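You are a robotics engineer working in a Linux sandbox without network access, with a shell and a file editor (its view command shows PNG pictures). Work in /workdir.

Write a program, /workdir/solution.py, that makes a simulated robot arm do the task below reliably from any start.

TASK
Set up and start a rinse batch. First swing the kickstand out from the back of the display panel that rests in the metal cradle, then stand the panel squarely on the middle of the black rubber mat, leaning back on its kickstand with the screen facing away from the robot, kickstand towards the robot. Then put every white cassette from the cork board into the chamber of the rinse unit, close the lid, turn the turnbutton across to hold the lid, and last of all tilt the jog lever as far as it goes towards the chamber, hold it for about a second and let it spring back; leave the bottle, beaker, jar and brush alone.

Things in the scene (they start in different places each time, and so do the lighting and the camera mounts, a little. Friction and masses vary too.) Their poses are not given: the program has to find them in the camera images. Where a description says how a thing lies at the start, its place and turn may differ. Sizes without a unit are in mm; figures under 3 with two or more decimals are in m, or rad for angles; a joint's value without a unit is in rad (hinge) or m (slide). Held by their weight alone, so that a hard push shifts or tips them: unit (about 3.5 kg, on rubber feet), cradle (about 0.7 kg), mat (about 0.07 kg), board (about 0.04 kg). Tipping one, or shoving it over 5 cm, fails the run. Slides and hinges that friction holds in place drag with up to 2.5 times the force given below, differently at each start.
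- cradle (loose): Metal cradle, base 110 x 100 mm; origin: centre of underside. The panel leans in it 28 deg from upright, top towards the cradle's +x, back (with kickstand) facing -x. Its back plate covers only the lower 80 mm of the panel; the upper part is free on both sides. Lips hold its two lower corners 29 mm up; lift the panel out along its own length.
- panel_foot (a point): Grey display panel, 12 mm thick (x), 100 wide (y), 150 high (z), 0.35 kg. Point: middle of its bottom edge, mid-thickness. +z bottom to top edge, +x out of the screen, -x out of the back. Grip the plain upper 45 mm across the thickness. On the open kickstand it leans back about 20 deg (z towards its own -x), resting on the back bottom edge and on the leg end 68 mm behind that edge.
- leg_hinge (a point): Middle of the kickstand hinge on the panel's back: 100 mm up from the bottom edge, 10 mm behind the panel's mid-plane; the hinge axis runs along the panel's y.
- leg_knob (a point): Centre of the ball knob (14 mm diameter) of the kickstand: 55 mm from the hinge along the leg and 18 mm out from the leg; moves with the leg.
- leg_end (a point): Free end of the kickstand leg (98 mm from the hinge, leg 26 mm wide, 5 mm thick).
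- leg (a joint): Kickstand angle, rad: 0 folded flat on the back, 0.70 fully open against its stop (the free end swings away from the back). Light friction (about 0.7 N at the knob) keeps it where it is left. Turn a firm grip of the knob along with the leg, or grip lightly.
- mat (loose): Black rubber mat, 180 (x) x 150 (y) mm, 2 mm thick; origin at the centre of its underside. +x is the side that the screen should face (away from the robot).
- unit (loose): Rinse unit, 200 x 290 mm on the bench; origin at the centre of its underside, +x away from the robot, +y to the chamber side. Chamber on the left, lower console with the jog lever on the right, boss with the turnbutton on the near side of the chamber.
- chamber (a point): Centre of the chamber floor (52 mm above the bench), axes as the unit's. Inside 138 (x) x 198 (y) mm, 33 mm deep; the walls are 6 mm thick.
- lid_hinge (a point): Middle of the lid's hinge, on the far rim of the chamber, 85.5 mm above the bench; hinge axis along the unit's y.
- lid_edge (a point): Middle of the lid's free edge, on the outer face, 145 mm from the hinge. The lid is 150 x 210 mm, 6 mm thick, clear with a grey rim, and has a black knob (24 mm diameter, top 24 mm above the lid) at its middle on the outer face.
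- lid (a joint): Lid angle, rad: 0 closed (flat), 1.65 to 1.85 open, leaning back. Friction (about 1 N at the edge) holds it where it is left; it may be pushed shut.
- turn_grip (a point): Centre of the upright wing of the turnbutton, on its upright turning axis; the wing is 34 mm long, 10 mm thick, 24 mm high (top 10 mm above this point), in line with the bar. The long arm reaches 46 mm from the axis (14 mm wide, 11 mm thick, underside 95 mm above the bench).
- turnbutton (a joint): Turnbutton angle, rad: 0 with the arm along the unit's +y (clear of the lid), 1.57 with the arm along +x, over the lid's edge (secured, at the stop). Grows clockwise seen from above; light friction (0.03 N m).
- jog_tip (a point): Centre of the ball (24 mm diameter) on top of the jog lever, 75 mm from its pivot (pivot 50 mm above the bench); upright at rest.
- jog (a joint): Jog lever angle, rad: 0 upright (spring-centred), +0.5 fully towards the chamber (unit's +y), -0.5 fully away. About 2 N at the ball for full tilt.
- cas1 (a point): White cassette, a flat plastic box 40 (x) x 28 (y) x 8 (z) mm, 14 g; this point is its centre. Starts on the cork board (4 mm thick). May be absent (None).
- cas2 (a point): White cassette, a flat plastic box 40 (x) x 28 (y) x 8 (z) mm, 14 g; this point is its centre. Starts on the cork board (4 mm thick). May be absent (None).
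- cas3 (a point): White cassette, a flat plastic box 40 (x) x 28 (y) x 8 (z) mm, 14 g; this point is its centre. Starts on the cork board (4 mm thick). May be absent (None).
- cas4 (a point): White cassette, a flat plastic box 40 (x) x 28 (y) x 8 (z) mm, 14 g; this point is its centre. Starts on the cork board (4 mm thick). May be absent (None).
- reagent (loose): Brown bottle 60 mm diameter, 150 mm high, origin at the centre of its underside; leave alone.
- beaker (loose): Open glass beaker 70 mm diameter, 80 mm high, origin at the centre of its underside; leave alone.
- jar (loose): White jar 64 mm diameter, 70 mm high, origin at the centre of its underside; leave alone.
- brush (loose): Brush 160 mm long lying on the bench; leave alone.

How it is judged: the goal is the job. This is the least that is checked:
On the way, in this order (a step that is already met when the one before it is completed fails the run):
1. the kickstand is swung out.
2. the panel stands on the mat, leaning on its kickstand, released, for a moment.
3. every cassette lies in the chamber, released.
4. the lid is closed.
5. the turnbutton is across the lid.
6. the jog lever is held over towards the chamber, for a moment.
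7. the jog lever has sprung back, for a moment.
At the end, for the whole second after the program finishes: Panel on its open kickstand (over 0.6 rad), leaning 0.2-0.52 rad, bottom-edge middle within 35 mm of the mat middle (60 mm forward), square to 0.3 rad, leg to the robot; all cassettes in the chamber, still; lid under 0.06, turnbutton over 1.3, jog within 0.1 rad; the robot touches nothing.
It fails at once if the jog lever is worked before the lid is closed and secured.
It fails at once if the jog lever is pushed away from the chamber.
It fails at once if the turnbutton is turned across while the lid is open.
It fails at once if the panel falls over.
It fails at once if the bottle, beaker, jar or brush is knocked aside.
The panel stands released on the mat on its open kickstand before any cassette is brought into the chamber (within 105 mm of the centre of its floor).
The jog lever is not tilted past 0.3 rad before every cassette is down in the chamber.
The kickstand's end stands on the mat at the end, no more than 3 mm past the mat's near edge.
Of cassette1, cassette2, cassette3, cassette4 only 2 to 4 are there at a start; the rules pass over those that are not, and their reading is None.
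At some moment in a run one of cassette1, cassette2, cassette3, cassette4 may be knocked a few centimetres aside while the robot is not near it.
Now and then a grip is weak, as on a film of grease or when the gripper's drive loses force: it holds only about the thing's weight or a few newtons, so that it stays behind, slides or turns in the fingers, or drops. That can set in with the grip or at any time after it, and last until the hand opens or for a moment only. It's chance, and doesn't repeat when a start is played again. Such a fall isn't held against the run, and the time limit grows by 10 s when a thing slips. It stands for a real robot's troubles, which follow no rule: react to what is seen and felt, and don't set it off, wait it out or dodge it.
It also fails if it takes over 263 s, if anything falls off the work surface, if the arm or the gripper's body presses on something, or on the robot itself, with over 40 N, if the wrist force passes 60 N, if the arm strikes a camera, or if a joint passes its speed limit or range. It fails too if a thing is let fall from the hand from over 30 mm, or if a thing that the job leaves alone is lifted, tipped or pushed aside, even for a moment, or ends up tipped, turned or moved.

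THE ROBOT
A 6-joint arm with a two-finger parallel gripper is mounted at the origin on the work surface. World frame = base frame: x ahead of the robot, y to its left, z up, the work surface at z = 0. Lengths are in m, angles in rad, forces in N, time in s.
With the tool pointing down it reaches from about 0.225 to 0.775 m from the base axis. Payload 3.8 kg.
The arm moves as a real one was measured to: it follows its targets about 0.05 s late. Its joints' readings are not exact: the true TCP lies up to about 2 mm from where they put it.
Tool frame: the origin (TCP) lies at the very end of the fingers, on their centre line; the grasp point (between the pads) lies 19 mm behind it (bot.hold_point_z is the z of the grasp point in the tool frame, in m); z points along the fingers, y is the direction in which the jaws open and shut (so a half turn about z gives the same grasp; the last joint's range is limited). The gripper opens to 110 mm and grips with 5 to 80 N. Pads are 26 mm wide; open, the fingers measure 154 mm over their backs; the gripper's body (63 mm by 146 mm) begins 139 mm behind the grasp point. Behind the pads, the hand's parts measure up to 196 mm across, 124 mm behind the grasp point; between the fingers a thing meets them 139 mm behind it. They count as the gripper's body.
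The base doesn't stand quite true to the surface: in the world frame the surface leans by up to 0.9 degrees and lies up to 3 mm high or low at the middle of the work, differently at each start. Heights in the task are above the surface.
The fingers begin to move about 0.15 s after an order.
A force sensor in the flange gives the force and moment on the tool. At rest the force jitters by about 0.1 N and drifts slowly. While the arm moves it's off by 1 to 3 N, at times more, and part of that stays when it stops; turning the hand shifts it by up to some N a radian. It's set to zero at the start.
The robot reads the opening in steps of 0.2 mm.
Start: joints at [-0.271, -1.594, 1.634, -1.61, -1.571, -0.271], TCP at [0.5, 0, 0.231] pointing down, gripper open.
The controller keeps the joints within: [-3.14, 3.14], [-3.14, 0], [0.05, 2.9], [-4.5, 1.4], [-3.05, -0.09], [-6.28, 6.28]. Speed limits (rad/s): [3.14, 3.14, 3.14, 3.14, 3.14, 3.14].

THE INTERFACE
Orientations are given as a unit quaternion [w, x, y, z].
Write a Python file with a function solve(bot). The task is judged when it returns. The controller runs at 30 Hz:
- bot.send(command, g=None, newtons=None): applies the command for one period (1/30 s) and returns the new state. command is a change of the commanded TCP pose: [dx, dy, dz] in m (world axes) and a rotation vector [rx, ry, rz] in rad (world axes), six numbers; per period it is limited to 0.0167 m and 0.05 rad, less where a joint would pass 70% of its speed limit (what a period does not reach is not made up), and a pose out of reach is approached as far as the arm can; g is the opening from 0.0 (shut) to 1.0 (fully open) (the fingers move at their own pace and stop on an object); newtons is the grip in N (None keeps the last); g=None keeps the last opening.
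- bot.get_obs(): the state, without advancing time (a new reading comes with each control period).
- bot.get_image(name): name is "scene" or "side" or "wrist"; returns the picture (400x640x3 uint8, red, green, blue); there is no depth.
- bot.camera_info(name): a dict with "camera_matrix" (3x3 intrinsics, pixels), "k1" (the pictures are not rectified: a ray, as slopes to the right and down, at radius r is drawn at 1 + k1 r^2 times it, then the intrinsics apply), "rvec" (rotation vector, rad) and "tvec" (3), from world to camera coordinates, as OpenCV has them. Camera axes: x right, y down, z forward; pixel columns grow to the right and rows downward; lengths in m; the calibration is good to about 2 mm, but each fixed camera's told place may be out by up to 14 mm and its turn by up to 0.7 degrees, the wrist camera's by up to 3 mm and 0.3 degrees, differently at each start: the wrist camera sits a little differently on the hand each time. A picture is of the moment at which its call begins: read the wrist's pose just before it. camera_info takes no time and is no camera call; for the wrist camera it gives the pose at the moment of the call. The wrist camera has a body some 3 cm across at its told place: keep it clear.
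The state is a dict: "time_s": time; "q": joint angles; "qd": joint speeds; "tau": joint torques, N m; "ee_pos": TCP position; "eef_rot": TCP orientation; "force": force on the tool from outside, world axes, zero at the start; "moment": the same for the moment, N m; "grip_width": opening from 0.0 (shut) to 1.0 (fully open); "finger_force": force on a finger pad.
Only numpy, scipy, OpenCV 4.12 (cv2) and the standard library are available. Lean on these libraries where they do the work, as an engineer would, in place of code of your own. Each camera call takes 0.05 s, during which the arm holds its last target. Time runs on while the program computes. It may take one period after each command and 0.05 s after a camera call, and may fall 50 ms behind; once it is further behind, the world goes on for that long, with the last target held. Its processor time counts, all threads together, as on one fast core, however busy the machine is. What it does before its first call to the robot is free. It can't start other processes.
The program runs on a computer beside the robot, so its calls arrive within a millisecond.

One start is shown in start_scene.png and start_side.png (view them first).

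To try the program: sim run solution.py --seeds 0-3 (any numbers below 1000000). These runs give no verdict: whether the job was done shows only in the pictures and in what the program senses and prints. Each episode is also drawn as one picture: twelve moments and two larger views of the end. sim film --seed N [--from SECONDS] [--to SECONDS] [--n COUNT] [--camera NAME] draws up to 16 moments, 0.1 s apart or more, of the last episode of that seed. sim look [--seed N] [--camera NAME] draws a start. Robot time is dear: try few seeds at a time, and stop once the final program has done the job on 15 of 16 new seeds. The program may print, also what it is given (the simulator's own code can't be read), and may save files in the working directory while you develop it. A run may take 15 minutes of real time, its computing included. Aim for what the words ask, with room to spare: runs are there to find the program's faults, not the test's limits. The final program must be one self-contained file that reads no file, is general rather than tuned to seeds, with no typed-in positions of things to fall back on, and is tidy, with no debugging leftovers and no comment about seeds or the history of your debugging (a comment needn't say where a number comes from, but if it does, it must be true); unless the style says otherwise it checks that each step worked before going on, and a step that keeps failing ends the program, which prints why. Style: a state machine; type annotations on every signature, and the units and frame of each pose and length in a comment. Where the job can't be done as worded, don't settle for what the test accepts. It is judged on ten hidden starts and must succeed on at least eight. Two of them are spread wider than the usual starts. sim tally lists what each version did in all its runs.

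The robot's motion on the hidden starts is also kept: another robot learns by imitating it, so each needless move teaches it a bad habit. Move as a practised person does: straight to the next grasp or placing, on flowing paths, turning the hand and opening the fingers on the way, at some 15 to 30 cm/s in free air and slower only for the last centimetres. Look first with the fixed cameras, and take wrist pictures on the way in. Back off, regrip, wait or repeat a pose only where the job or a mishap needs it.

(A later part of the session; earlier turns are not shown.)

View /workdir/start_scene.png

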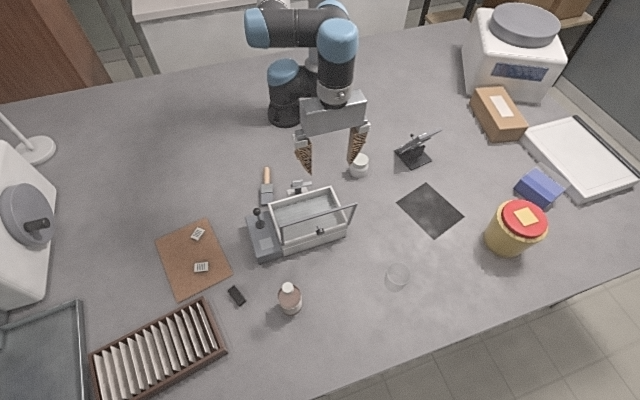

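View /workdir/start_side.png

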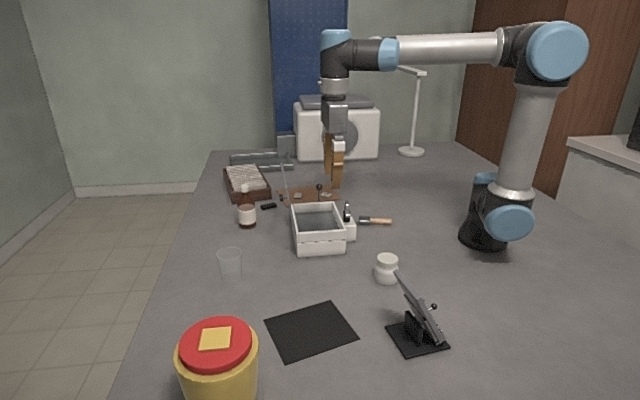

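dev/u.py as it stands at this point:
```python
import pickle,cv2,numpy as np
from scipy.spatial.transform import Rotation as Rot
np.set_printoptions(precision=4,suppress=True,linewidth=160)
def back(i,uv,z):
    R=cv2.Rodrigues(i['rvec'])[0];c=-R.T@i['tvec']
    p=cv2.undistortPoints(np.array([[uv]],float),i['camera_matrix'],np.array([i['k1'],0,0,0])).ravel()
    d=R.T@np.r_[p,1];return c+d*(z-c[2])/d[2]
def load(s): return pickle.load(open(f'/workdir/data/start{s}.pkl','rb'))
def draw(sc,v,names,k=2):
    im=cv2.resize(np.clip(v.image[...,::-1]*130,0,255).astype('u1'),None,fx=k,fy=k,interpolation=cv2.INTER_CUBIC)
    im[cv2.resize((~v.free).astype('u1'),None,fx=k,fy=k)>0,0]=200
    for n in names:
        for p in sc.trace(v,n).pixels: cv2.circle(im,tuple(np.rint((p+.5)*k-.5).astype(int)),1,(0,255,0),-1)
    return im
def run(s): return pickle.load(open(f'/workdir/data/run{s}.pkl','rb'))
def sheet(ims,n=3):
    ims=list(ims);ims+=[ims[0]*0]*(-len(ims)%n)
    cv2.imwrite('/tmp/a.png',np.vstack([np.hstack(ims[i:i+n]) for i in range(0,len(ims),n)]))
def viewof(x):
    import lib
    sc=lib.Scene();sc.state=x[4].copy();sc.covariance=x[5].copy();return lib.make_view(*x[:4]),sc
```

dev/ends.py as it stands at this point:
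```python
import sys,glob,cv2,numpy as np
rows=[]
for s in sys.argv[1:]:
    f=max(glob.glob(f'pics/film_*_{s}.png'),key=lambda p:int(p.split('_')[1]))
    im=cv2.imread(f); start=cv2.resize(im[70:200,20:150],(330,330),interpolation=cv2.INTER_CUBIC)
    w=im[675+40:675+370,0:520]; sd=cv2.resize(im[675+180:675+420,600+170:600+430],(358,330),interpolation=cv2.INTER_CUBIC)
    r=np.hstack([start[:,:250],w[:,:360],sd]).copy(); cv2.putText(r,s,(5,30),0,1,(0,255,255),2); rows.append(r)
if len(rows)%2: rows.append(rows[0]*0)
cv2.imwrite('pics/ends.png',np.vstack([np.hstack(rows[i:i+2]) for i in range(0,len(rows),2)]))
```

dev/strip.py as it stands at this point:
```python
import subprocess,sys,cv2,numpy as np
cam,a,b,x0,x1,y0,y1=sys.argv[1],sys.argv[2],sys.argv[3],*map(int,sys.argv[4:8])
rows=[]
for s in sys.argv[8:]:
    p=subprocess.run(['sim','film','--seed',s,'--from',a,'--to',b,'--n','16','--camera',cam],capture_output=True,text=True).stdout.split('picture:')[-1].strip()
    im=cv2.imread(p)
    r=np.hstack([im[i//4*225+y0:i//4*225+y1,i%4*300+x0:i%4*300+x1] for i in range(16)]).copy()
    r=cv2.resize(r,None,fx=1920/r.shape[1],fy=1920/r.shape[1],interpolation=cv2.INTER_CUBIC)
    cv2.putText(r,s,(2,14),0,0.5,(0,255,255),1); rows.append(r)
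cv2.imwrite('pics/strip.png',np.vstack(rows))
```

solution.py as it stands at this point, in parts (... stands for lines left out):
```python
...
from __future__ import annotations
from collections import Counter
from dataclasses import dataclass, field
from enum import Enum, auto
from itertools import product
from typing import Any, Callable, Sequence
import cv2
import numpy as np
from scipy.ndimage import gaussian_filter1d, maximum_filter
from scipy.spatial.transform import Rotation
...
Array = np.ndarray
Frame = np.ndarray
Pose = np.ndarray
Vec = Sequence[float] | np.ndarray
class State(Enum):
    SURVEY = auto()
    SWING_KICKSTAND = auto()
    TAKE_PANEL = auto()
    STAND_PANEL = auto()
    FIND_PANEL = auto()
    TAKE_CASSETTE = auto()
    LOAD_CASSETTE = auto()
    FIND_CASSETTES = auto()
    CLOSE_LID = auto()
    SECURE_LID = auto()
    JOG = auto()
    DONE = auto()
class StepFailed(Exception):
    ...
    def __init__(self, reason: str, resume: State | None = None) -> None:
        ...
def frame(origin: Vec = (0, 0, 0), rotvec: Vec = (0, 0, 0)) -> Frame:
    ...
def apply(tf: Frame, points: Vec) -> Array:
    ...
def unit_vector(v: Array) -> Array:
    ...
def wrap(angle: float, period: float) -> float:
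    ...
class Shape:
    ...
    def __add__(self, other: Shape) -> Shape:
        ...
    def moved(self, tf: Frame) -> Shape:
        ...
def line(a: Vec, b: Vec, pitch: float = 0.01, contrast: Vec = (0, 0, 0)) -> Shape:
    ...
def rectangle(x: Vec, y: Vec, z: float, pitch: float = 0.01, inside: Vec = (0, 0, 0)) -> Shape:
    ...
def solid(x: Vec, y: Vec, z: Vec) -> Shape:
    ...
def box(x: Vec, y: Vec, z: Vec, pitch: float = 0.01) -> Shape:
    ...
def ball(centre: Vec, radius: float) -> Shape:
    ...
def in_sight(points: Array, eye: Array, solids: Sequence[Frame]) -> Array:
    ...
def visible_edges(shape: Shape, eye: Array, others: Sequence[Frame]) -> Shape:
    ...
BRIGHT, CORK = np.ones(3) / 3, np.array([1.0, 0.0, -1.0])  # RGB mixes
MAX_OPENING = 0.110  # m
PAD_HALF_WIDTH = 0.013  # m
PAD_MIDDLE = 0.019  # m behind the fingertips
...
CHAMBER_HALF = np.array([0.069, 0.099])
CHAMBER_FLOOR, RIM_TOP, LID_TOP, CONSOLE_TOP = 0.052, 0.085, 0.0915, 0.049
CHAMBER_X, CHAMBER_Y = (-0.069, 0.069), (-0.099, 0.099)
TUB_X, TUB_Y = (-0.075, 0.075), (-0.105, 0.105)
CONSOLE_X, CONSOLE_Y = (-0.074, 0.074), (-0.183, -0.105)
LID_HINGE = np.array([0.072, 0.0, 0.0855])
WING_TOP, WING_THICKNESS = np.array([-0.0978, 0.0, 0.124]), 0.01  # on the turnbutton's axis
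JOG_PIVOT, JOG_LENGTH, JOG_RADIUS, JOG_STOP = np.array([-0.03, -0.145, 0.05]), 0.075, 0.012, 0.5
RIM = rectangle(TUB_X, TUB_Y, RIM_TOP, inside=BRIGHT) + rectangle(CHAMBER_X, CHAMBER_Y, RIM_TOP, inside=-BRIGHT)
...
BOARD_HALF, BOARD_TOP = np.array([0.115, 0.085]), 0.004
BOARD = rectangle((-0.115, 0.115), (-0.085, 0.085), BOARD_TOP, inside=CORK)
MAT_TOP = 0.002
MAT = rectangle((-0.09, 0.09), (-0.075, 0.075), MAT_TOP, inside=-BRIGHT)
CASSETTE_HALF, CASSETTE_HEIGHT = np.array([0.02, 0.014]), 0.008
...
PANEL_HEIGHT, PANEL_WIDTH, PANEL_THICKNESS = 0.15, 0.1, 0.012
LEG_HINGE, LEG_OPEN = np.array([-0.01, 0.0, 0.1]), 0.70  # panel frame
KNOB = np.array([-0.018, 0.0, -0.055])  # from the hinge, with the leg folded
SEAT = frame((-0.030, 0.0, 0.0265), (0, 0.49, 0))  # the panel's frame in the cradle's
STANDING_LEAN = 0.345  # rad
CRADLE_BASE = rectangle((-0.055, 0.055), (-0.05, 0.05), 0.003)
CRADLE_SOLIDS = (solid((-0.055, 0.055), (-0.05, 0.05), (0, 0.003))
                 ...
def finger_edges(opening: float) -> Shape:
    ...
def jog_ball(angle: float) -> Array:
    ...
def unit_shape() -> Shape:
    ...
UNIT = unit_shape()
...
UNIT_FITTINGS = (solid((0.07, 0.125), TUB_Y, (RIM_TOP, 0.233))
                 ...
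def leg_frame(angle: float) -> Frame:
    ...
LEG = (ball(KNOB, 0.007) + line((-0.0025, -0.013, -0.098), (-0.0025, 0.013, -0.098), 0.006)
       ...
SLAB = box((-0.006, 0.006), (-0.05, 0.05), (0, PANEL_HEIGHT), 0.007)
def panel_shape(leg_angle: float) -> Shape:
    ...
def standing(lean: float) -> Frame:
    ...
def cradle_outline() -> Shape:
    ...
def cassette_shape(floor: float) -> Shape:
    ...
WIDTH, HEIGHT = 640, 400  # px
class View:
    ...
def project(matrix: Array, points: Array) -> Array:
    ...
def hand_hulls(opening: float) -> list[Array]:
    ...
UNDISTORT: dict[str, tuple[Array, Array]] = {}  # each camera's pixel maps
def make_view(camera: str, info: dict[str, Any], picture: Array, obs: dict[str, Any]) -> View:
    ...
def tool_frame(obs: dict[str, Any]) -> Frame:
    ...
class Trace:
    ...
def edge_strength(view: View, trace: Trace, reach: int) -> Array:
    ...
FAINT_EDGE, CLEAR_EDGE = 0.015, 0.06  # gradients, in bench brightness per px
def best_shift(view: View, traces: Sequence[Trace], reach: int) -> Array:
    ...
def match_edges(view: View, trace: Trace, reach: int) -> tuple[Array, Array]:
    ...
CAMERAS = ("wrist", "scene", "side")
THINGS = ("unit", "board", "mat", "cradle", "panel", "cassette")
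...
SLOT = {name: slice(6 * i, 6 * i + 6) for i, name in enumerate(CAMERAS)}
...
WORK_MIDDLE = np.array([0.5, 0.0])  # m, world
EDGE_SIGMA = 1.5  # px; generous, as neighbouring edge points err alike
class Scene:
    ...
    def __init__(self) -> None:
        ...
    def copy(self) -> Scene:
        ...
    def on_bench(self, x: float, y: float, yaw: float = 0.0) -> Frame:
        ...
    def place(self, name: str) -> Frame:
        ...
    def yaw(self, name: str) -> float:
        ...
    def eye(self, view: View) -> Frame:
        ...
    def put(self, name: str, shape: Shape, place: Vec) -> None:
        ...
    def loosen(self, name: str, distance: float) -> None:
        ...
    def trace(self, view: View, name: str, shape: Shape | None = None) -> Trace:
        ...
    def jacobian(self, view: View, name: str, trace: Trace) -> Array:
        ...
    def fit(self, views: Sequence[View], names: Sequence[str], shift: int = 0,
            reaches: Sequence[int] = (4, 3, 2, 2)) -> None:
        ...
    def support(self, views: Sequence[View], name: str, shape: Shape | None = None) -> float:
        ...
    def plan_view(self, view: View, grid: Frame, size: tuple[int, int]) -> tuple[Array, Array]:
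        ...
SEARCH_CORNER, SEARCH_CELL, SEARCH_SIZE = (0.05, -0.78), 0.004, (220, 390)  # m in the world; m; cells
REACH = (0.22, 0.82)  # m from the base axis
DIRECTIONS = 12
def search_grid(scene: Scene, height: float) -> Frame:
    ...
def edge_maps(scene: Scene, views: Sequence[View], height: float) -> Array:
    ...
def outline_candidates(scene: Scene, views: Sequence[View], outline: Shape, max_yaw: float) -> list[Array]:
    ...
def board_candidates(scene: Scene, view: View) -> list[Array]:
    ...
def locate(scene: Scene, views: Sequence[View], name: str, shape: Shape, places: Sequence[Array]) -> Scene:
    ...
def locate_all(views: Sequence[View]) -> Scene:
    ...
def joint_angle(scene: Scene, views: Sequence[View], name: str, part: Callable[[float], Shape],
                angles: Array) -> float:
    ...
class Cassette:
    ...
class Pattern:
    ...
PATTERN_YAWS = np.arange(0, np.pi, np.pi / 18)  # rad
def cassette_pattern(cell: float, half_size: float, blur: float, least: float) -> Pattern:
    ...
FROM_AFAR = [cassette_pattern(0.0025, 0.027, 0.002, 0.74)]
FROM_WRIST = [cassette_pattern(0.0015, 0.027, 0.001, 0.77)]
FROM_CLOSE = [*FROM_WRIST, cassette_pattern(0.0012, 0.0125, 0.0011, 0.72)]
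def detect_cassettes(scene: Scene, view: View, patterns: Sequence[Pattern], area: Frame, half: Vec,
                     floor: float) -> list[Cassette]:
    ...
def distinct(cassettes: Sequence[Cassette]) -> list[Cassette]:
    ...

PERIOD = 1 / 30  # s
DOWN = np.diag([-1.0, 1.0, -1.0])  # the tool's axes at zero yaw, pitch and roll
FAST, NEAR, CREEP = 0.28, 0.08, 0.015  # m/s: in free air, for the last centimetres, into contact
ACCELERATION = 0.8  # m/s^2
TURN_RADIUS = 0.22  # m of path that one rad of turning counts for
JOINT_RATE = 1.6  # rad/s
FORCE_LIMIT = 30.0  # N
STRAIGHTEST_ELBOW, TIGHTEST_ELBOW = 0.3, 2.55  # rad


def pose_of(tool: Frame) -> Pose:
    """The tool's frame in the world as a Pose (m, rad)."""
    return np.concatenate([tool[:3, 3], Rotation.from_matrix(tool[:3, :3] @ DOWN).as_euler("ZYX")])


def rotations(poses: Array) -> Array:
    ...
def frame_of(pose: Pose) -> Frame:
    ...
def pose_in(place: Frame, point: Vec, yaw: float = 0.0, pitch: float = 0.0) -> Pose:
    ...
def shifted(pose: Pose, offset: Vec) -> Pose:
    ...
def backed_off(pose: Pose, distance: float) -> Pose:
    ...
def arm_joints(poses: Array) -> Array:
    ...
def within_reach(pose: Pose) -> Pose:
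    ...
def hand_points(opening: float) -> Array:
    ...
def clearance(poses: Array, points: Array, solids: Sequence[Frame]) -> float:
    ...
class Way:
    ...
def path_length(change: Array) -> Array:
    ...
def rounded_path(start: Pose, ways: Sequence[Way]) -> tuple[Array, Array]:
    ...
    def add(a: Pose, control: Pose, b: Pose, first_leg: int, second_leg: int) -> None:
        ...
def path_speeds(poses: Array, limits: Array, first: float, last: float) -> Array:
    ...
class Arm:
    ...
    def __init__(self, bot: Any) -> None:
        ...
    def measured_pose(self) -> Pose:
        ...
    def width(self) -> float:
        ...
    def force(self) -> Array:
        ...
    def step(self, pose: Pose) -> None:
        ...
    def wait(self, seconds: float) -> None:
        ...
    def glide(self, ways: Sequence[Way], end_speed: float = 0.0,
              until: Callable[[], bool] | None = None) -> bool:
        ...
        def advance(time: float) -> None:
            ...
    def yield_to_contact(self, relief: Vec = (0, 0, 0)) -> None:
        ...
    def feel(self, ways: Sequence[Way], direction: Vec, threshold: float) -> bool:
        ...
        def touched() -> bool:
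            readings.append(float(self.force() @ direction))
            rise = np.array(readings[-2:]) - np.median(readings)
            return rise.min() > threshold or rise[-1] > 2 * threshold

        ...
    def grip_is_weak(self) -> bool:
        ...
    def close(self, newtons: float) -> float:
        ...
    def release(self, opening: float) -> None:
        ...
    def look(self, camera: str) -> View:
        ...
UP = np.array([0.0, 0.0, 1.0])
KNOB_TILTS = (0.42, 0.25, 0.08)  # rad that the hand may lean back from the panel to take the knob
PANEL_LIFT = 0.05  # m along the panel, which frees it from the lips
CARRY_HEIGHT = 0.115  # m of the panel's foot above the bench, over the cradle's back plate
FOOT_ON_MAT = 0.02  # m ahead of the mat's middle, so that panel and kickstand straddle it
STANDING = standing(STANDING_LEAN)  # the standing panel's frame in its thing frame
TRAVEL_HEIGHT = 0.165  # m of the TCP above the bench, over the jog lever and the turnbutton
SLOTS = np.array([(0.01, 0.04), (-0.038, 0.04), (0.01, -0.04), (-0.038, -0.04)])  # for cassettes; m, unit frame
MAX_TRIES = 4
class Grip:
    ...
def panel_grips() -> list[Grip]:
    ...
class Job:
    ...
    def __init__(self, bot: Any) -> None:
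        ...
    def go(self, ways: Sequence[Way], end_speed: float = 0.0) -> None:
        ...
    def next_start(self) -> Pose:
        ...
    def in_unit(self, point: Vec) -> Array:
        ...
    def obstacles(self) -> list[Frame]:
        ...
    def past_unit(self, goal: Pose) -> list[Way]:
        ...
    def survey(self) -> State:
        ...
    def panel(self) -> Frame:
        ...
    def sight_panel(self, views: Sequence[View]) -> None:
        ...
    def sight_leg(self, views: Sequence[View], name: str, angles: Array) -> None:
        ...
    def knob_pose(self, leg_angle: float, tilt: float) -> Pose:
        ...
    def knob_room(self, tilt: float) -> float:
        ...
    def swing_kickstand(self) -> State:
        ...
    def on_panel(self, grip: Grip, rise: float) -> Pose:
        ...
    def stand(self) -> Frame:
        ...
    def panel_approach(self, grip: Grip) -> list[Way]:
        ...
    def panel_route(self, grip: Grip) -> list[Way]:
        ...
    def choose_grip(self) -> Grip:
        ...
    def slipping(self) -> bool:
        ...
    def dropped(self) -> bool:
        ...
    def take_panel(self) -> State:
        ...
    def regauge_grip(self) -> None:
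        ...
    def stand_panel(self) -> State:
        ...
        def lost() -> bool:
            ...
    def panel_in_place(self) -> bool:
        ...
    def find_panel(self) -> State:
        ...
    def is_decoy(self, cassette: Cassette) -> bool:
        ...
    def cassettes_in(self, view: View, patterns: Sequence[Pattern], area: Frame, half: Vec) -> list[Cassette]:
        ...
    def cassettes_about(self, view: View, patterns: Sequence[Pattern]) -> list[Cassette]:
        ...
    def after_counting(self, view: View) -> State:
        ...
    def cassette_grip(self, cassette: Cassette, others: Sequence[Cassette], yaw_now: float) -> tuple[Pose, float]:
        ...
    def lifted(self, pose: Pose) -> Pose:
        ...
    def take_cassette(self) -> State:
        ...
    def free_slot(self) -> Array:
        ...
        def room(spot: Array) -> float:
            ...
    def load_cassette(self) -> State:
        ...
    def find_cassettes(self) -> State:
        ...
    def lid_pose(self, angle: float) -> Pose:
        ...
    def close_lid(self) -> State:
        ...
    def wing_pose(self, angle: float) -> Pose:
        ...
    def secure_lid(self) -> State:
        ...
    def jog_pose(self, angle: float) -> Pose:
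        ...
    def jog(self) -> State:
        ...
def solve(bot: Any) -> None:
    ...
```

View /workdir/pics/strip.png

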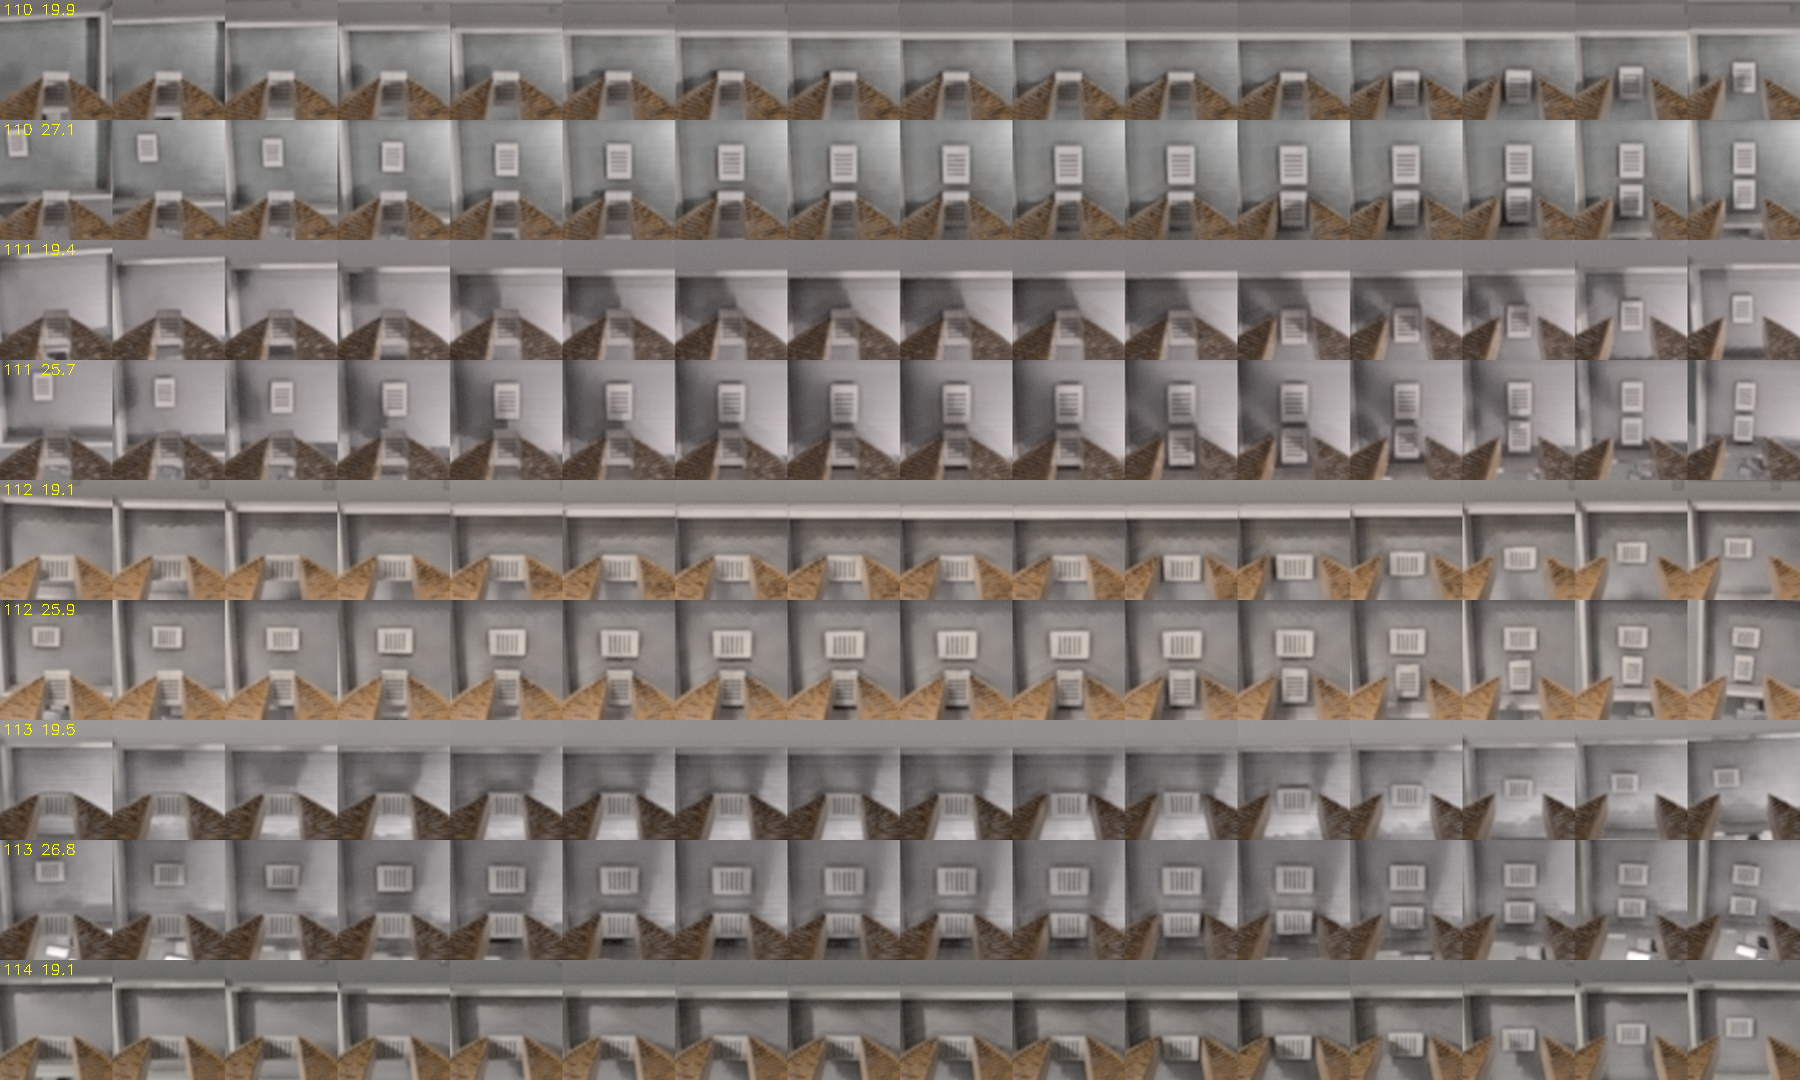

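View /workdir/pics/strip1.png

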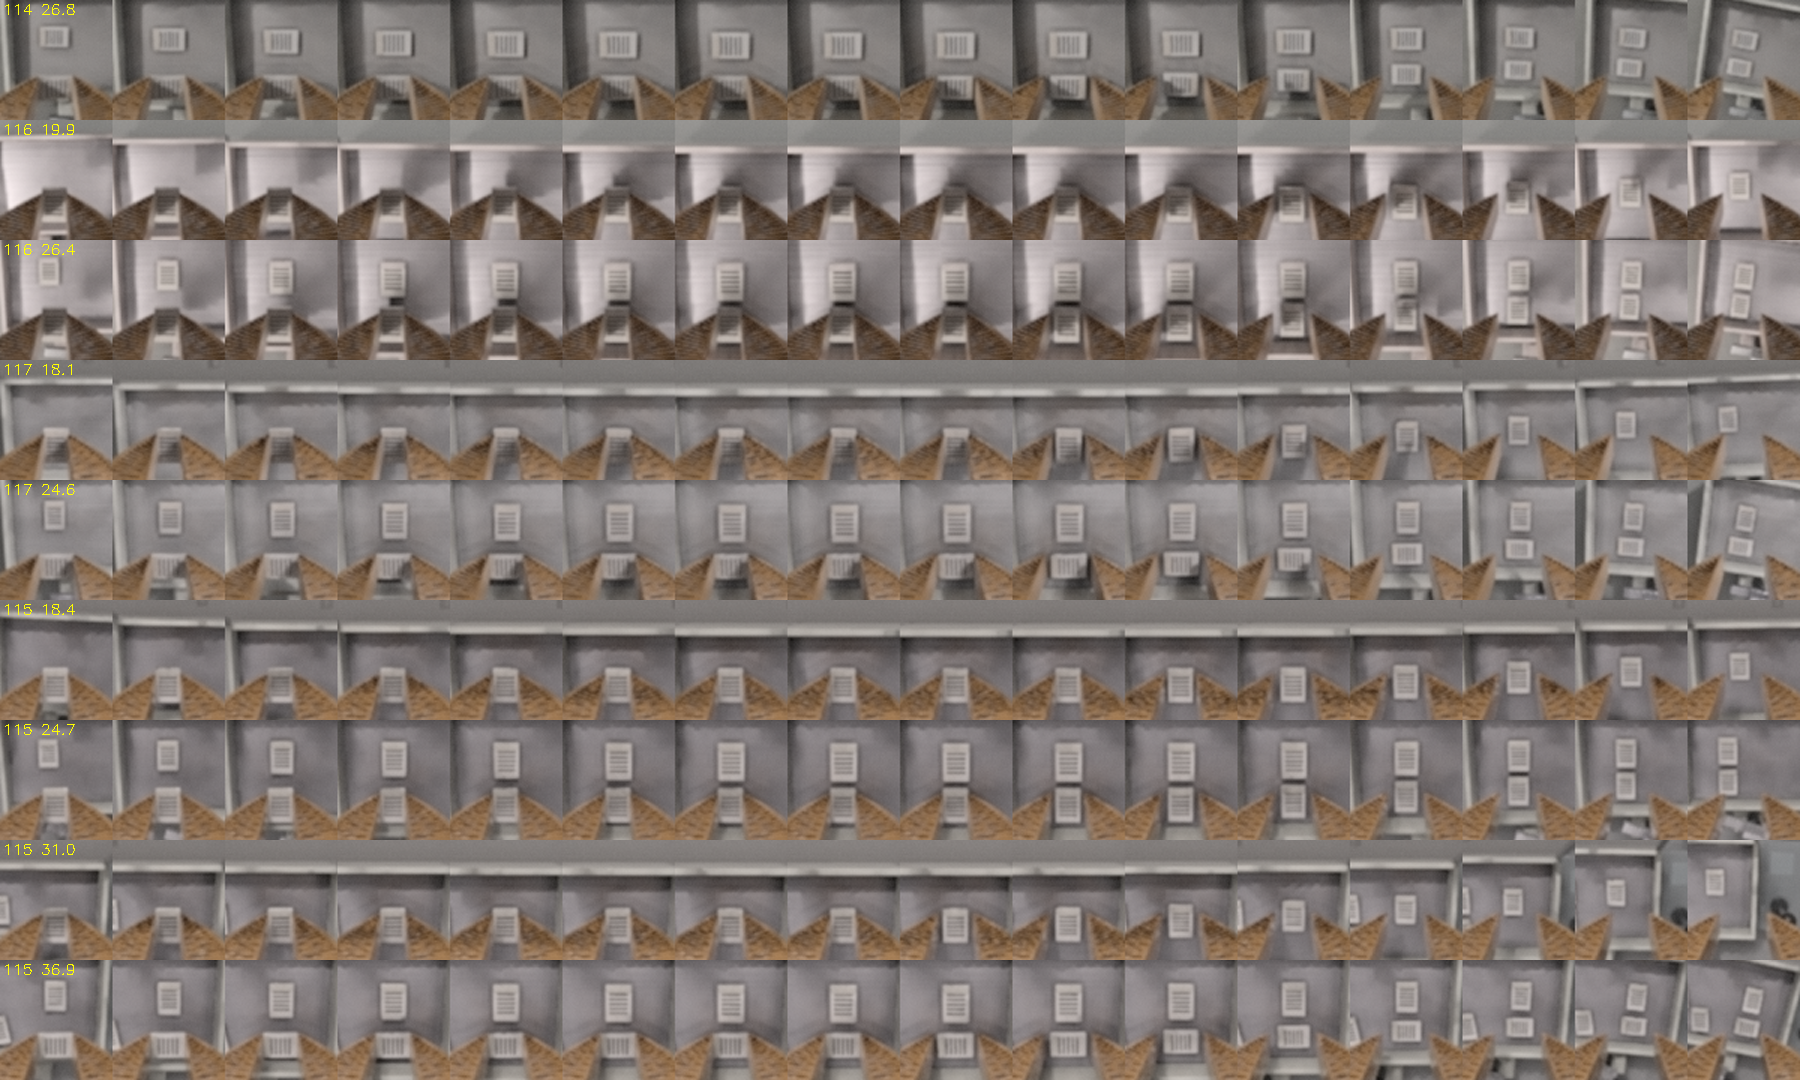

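```bash
cd /workdir && python3 - <<'E'
import subprocess,cv2,numpy as np
T={110:11.72,111:11.42,112:11.57,113:10.52,114:11.12,115:10.52,116:11.42,117:10.78}
rows=[]
for s,t in T.items():
    ims=[]
    for a,b in ((t-0.7,t-0.45),(t-.15,t+.12)):
        p=subprocess.run(['sim','film','--seed',str(s),'--from',str(round(a,2)),'--to',str(round(b,2)),'--n','2','--camera','wrist'],capture_output=True,text=True).stdout.split('picture:')[-1].strip()
        im=cv2.imread(p); ims+=[im[130:330,200:400],im[130:330,800:1000]]
    r=np.hstack(ims); r=np.clip(255*(r/255.)**.6,0,255).astype('u1'); cv2.putText(r,str(s),(2,14),0,0.5,(0,255,255),1); rows.append(r)
cv2.imwrite('pics/strip.png',cv2.resize(np.vstack([np.hstack(rows[i:i+2]) for i in range(0,8,2)]),None,fx=1.2,fy=1.2))
E
```

View /workdir/pics/strip.png

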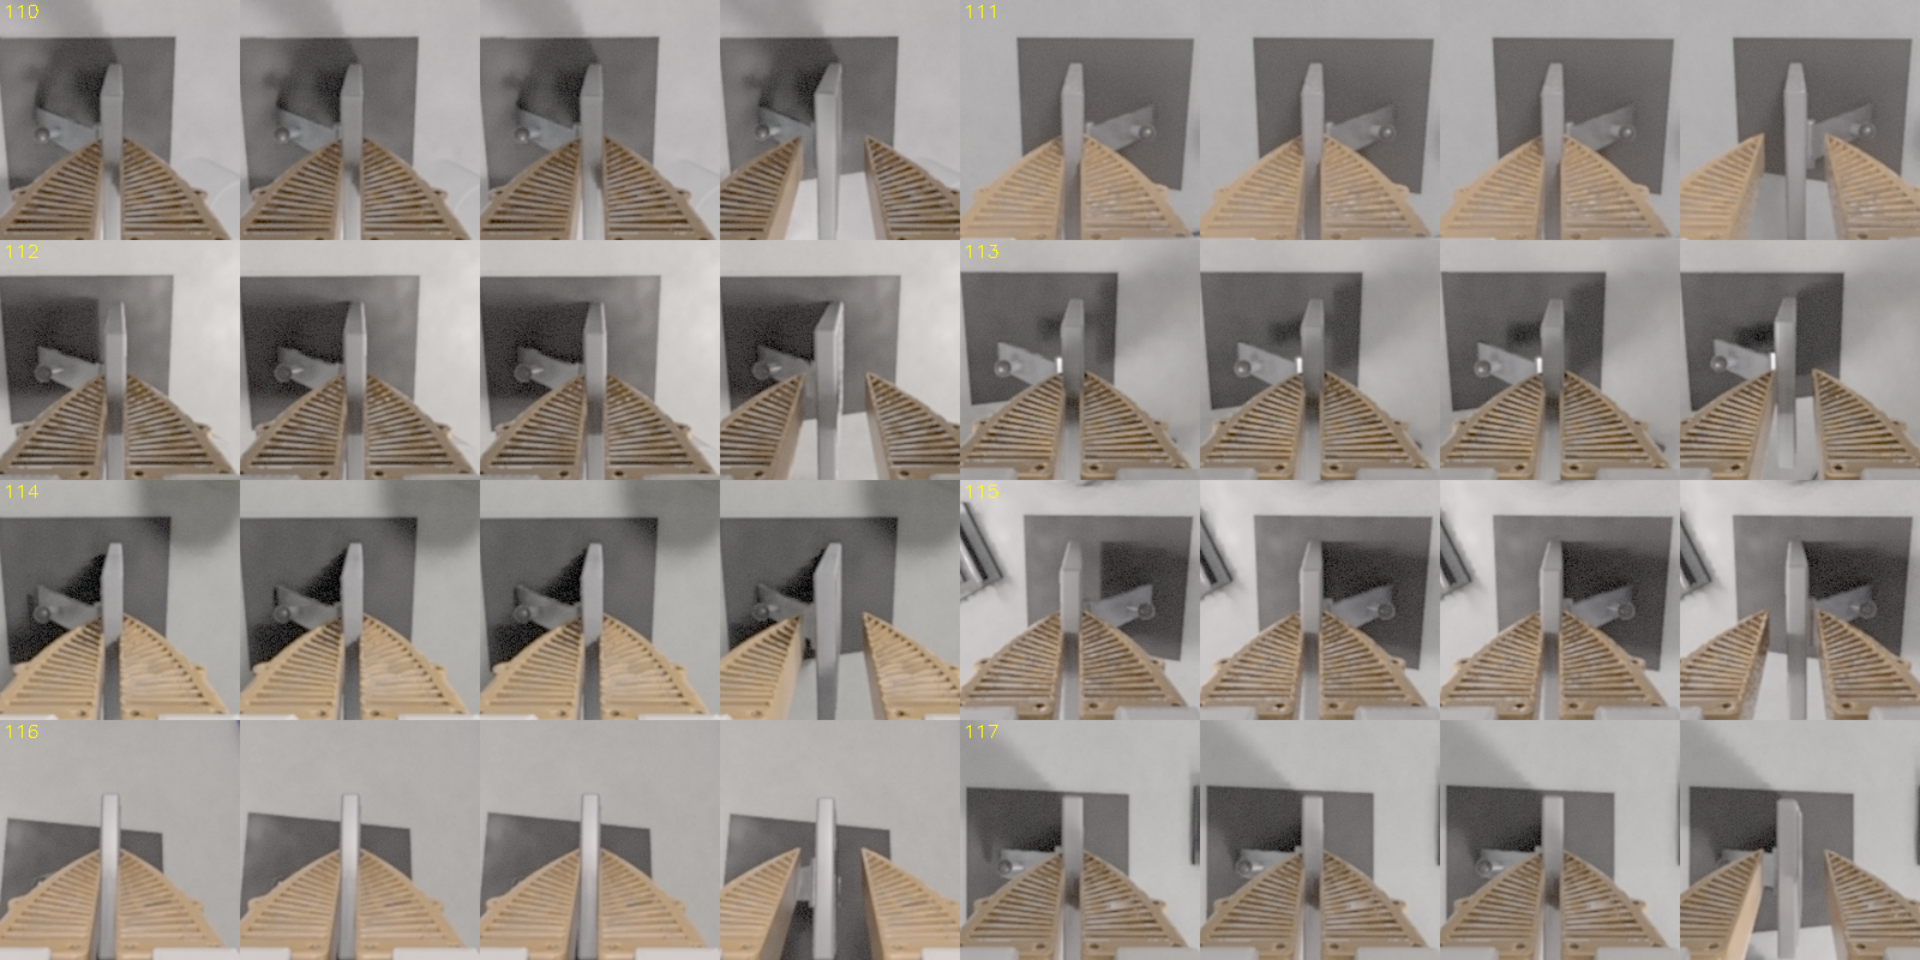

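```bash
cd /workdir && python3 - <<'E'
s=open('solution.py').read()
def r(a,b):
    global s
    assert s.count(a)==1,a
    s=s.replace(a,b)
r("""            rise = np.array(readings[-2:]) - np.median(readings)
""","""            doubt = MOTION_ERROR * max(self.speed - CREEP, 0.0)
            rise = np.array(readings[-2:]) - np.median(readings) - doubt
""")
r("FORCE_LIMIT = 30.0  # N\n","FORCE_LIMIT = 30.0  # N\nMOTION_ERROR = 80.0  # N for each m/s above CREEP that a force may be out by without a touch\n")
open('solution.py','w').write(s)
E
cd dev && python3 - <<'E'
from u import *
# worst pre-contact rise as a share of what triggers, old and new rule, panel descents
for s in (3,5,11,12,13,14,16,18,26,28,32,44):
    L=run(s);O=[x[2] for x in L['obs']];C=np.array([x[0][2] for x in L['obs']])
    z=np.array([o['ee_pos'][2] for o in O]);f=np.array([o['force'][2] for o in O]);ff=np.array([o['finger_force'] for o in O])
    i=max(k for k in range(1,len(O)) if ff[k-1]>50 and ff[k]<=50); j=i
    while z[j]<z[i]+0.055: j-=1
    old=new=-9
    for k in range(j+1,i):
        if z[k]-z[i]<0.0012: break
        rise=f[k-1:k+1]-np.median(f[j-3:k+1]); d=80*max(-C[k]*30-0.015,0)
        old=max(old,rise.min()); new=max(new,rise.min()-d)
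    print(s,round(old,1),round(new,1),end=' | ')
E
cd ..; sim run solution.py --seeds 118-125 | grep -v drawn; sim tally solution.py | tail -1; python3 dev/ends.py 118 119 120 121 122 123 124 125
```

View /workdir/pics/ends.png

```text
3 1.1 0.6 | 5 1.6 -2.1 | 11 1.2 0.2 | 12 1.4 0.3 | 13 1.1 -0.9 | 14 1.2 -0.0 | 16 0.7 0.2 | 18 1.1 0.0 | 26 0.4 -0.4 | 28 2.1 -1.1 | 32 1.2 0.4 | 44 0.6 -2.1 | seed 118: ran (52.58 s, 0.38 s of it while the program computed)
  peaks (forces smoothed over 0.04 s; joint_speed as a share of its limit): {'wrist_N': 12.08, 'joint_speed': 0.49}
  printed:
    The rinse batch is started.
seed 119: ran (50.69 s, 0.66 s of it while the program computed)
  peaks (forces smoothed over 0.04 s; joint_speed as a share of its limit): {'wrist_N': 10.24, 'joint_speed': 0.45}
  printed:
    The rinse batch is started.
seed 120: ran (44.98 s, 0.57 s of it while the program computed)
  peaks (forces smoothed over 0.04 s; joint_speed as a share of its limit): {'wrist_N': 12.33, 'joint_speed': 0.5}
  printed:
    The rinse batch is started.
seed 121: ran (45.67 s, 0.25 s of it while the program computed)
  peaks (forces smoothed over 0.04 s; joint_speed as a share of its limit): {'wrist_N': 11.83, 'joint_speed': 0.54}
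  printed:
    The rinse batch is started.
seed 122: ran (39.44 s, 0.38 s of it while the program computed)
  peaks (forces smoothed over 0.04 s; joint_speed as a share of its limit): {'wrist_N': 10.7, 'joint_speed': 0.49}
  printed:
    The rinse batch is started.
seed 123: ran (43.95 s, 0.43 s of it while the program computed)
  peaks (forces smoothed over 0.04 s; joint_speed as a share of its limit): {'wrist_N': 11.9, 'joint_speed': 0.51}
  printed:
    The rinse batch is started.
seed 124: ran (51.84 s, 0.41 s of it while the program computed)
  peaks (forces smoothed over 0.04 s; joint_speed as a share of its limit): {'wrist_N': 10.06, 'joint_speed': 0.54}
  printed:
    The rinse batch is started.
seed 125: ran (51.03 s, 0.57 s of it while the program computed)
  peaks (forces smoothed over 0.04 s; joint_speed as a share of its limit): {'wrist_N': 11.2, 'joint_speed': 0.51}
  printed:
    The rinse batch is started.
8 run
version 15, solution.py as it stands: 8 runs, on seeds 118-125; peak wrist force 12 N, highest fall 0 mm, largest shift of a thing to be left alone 5 mm
```

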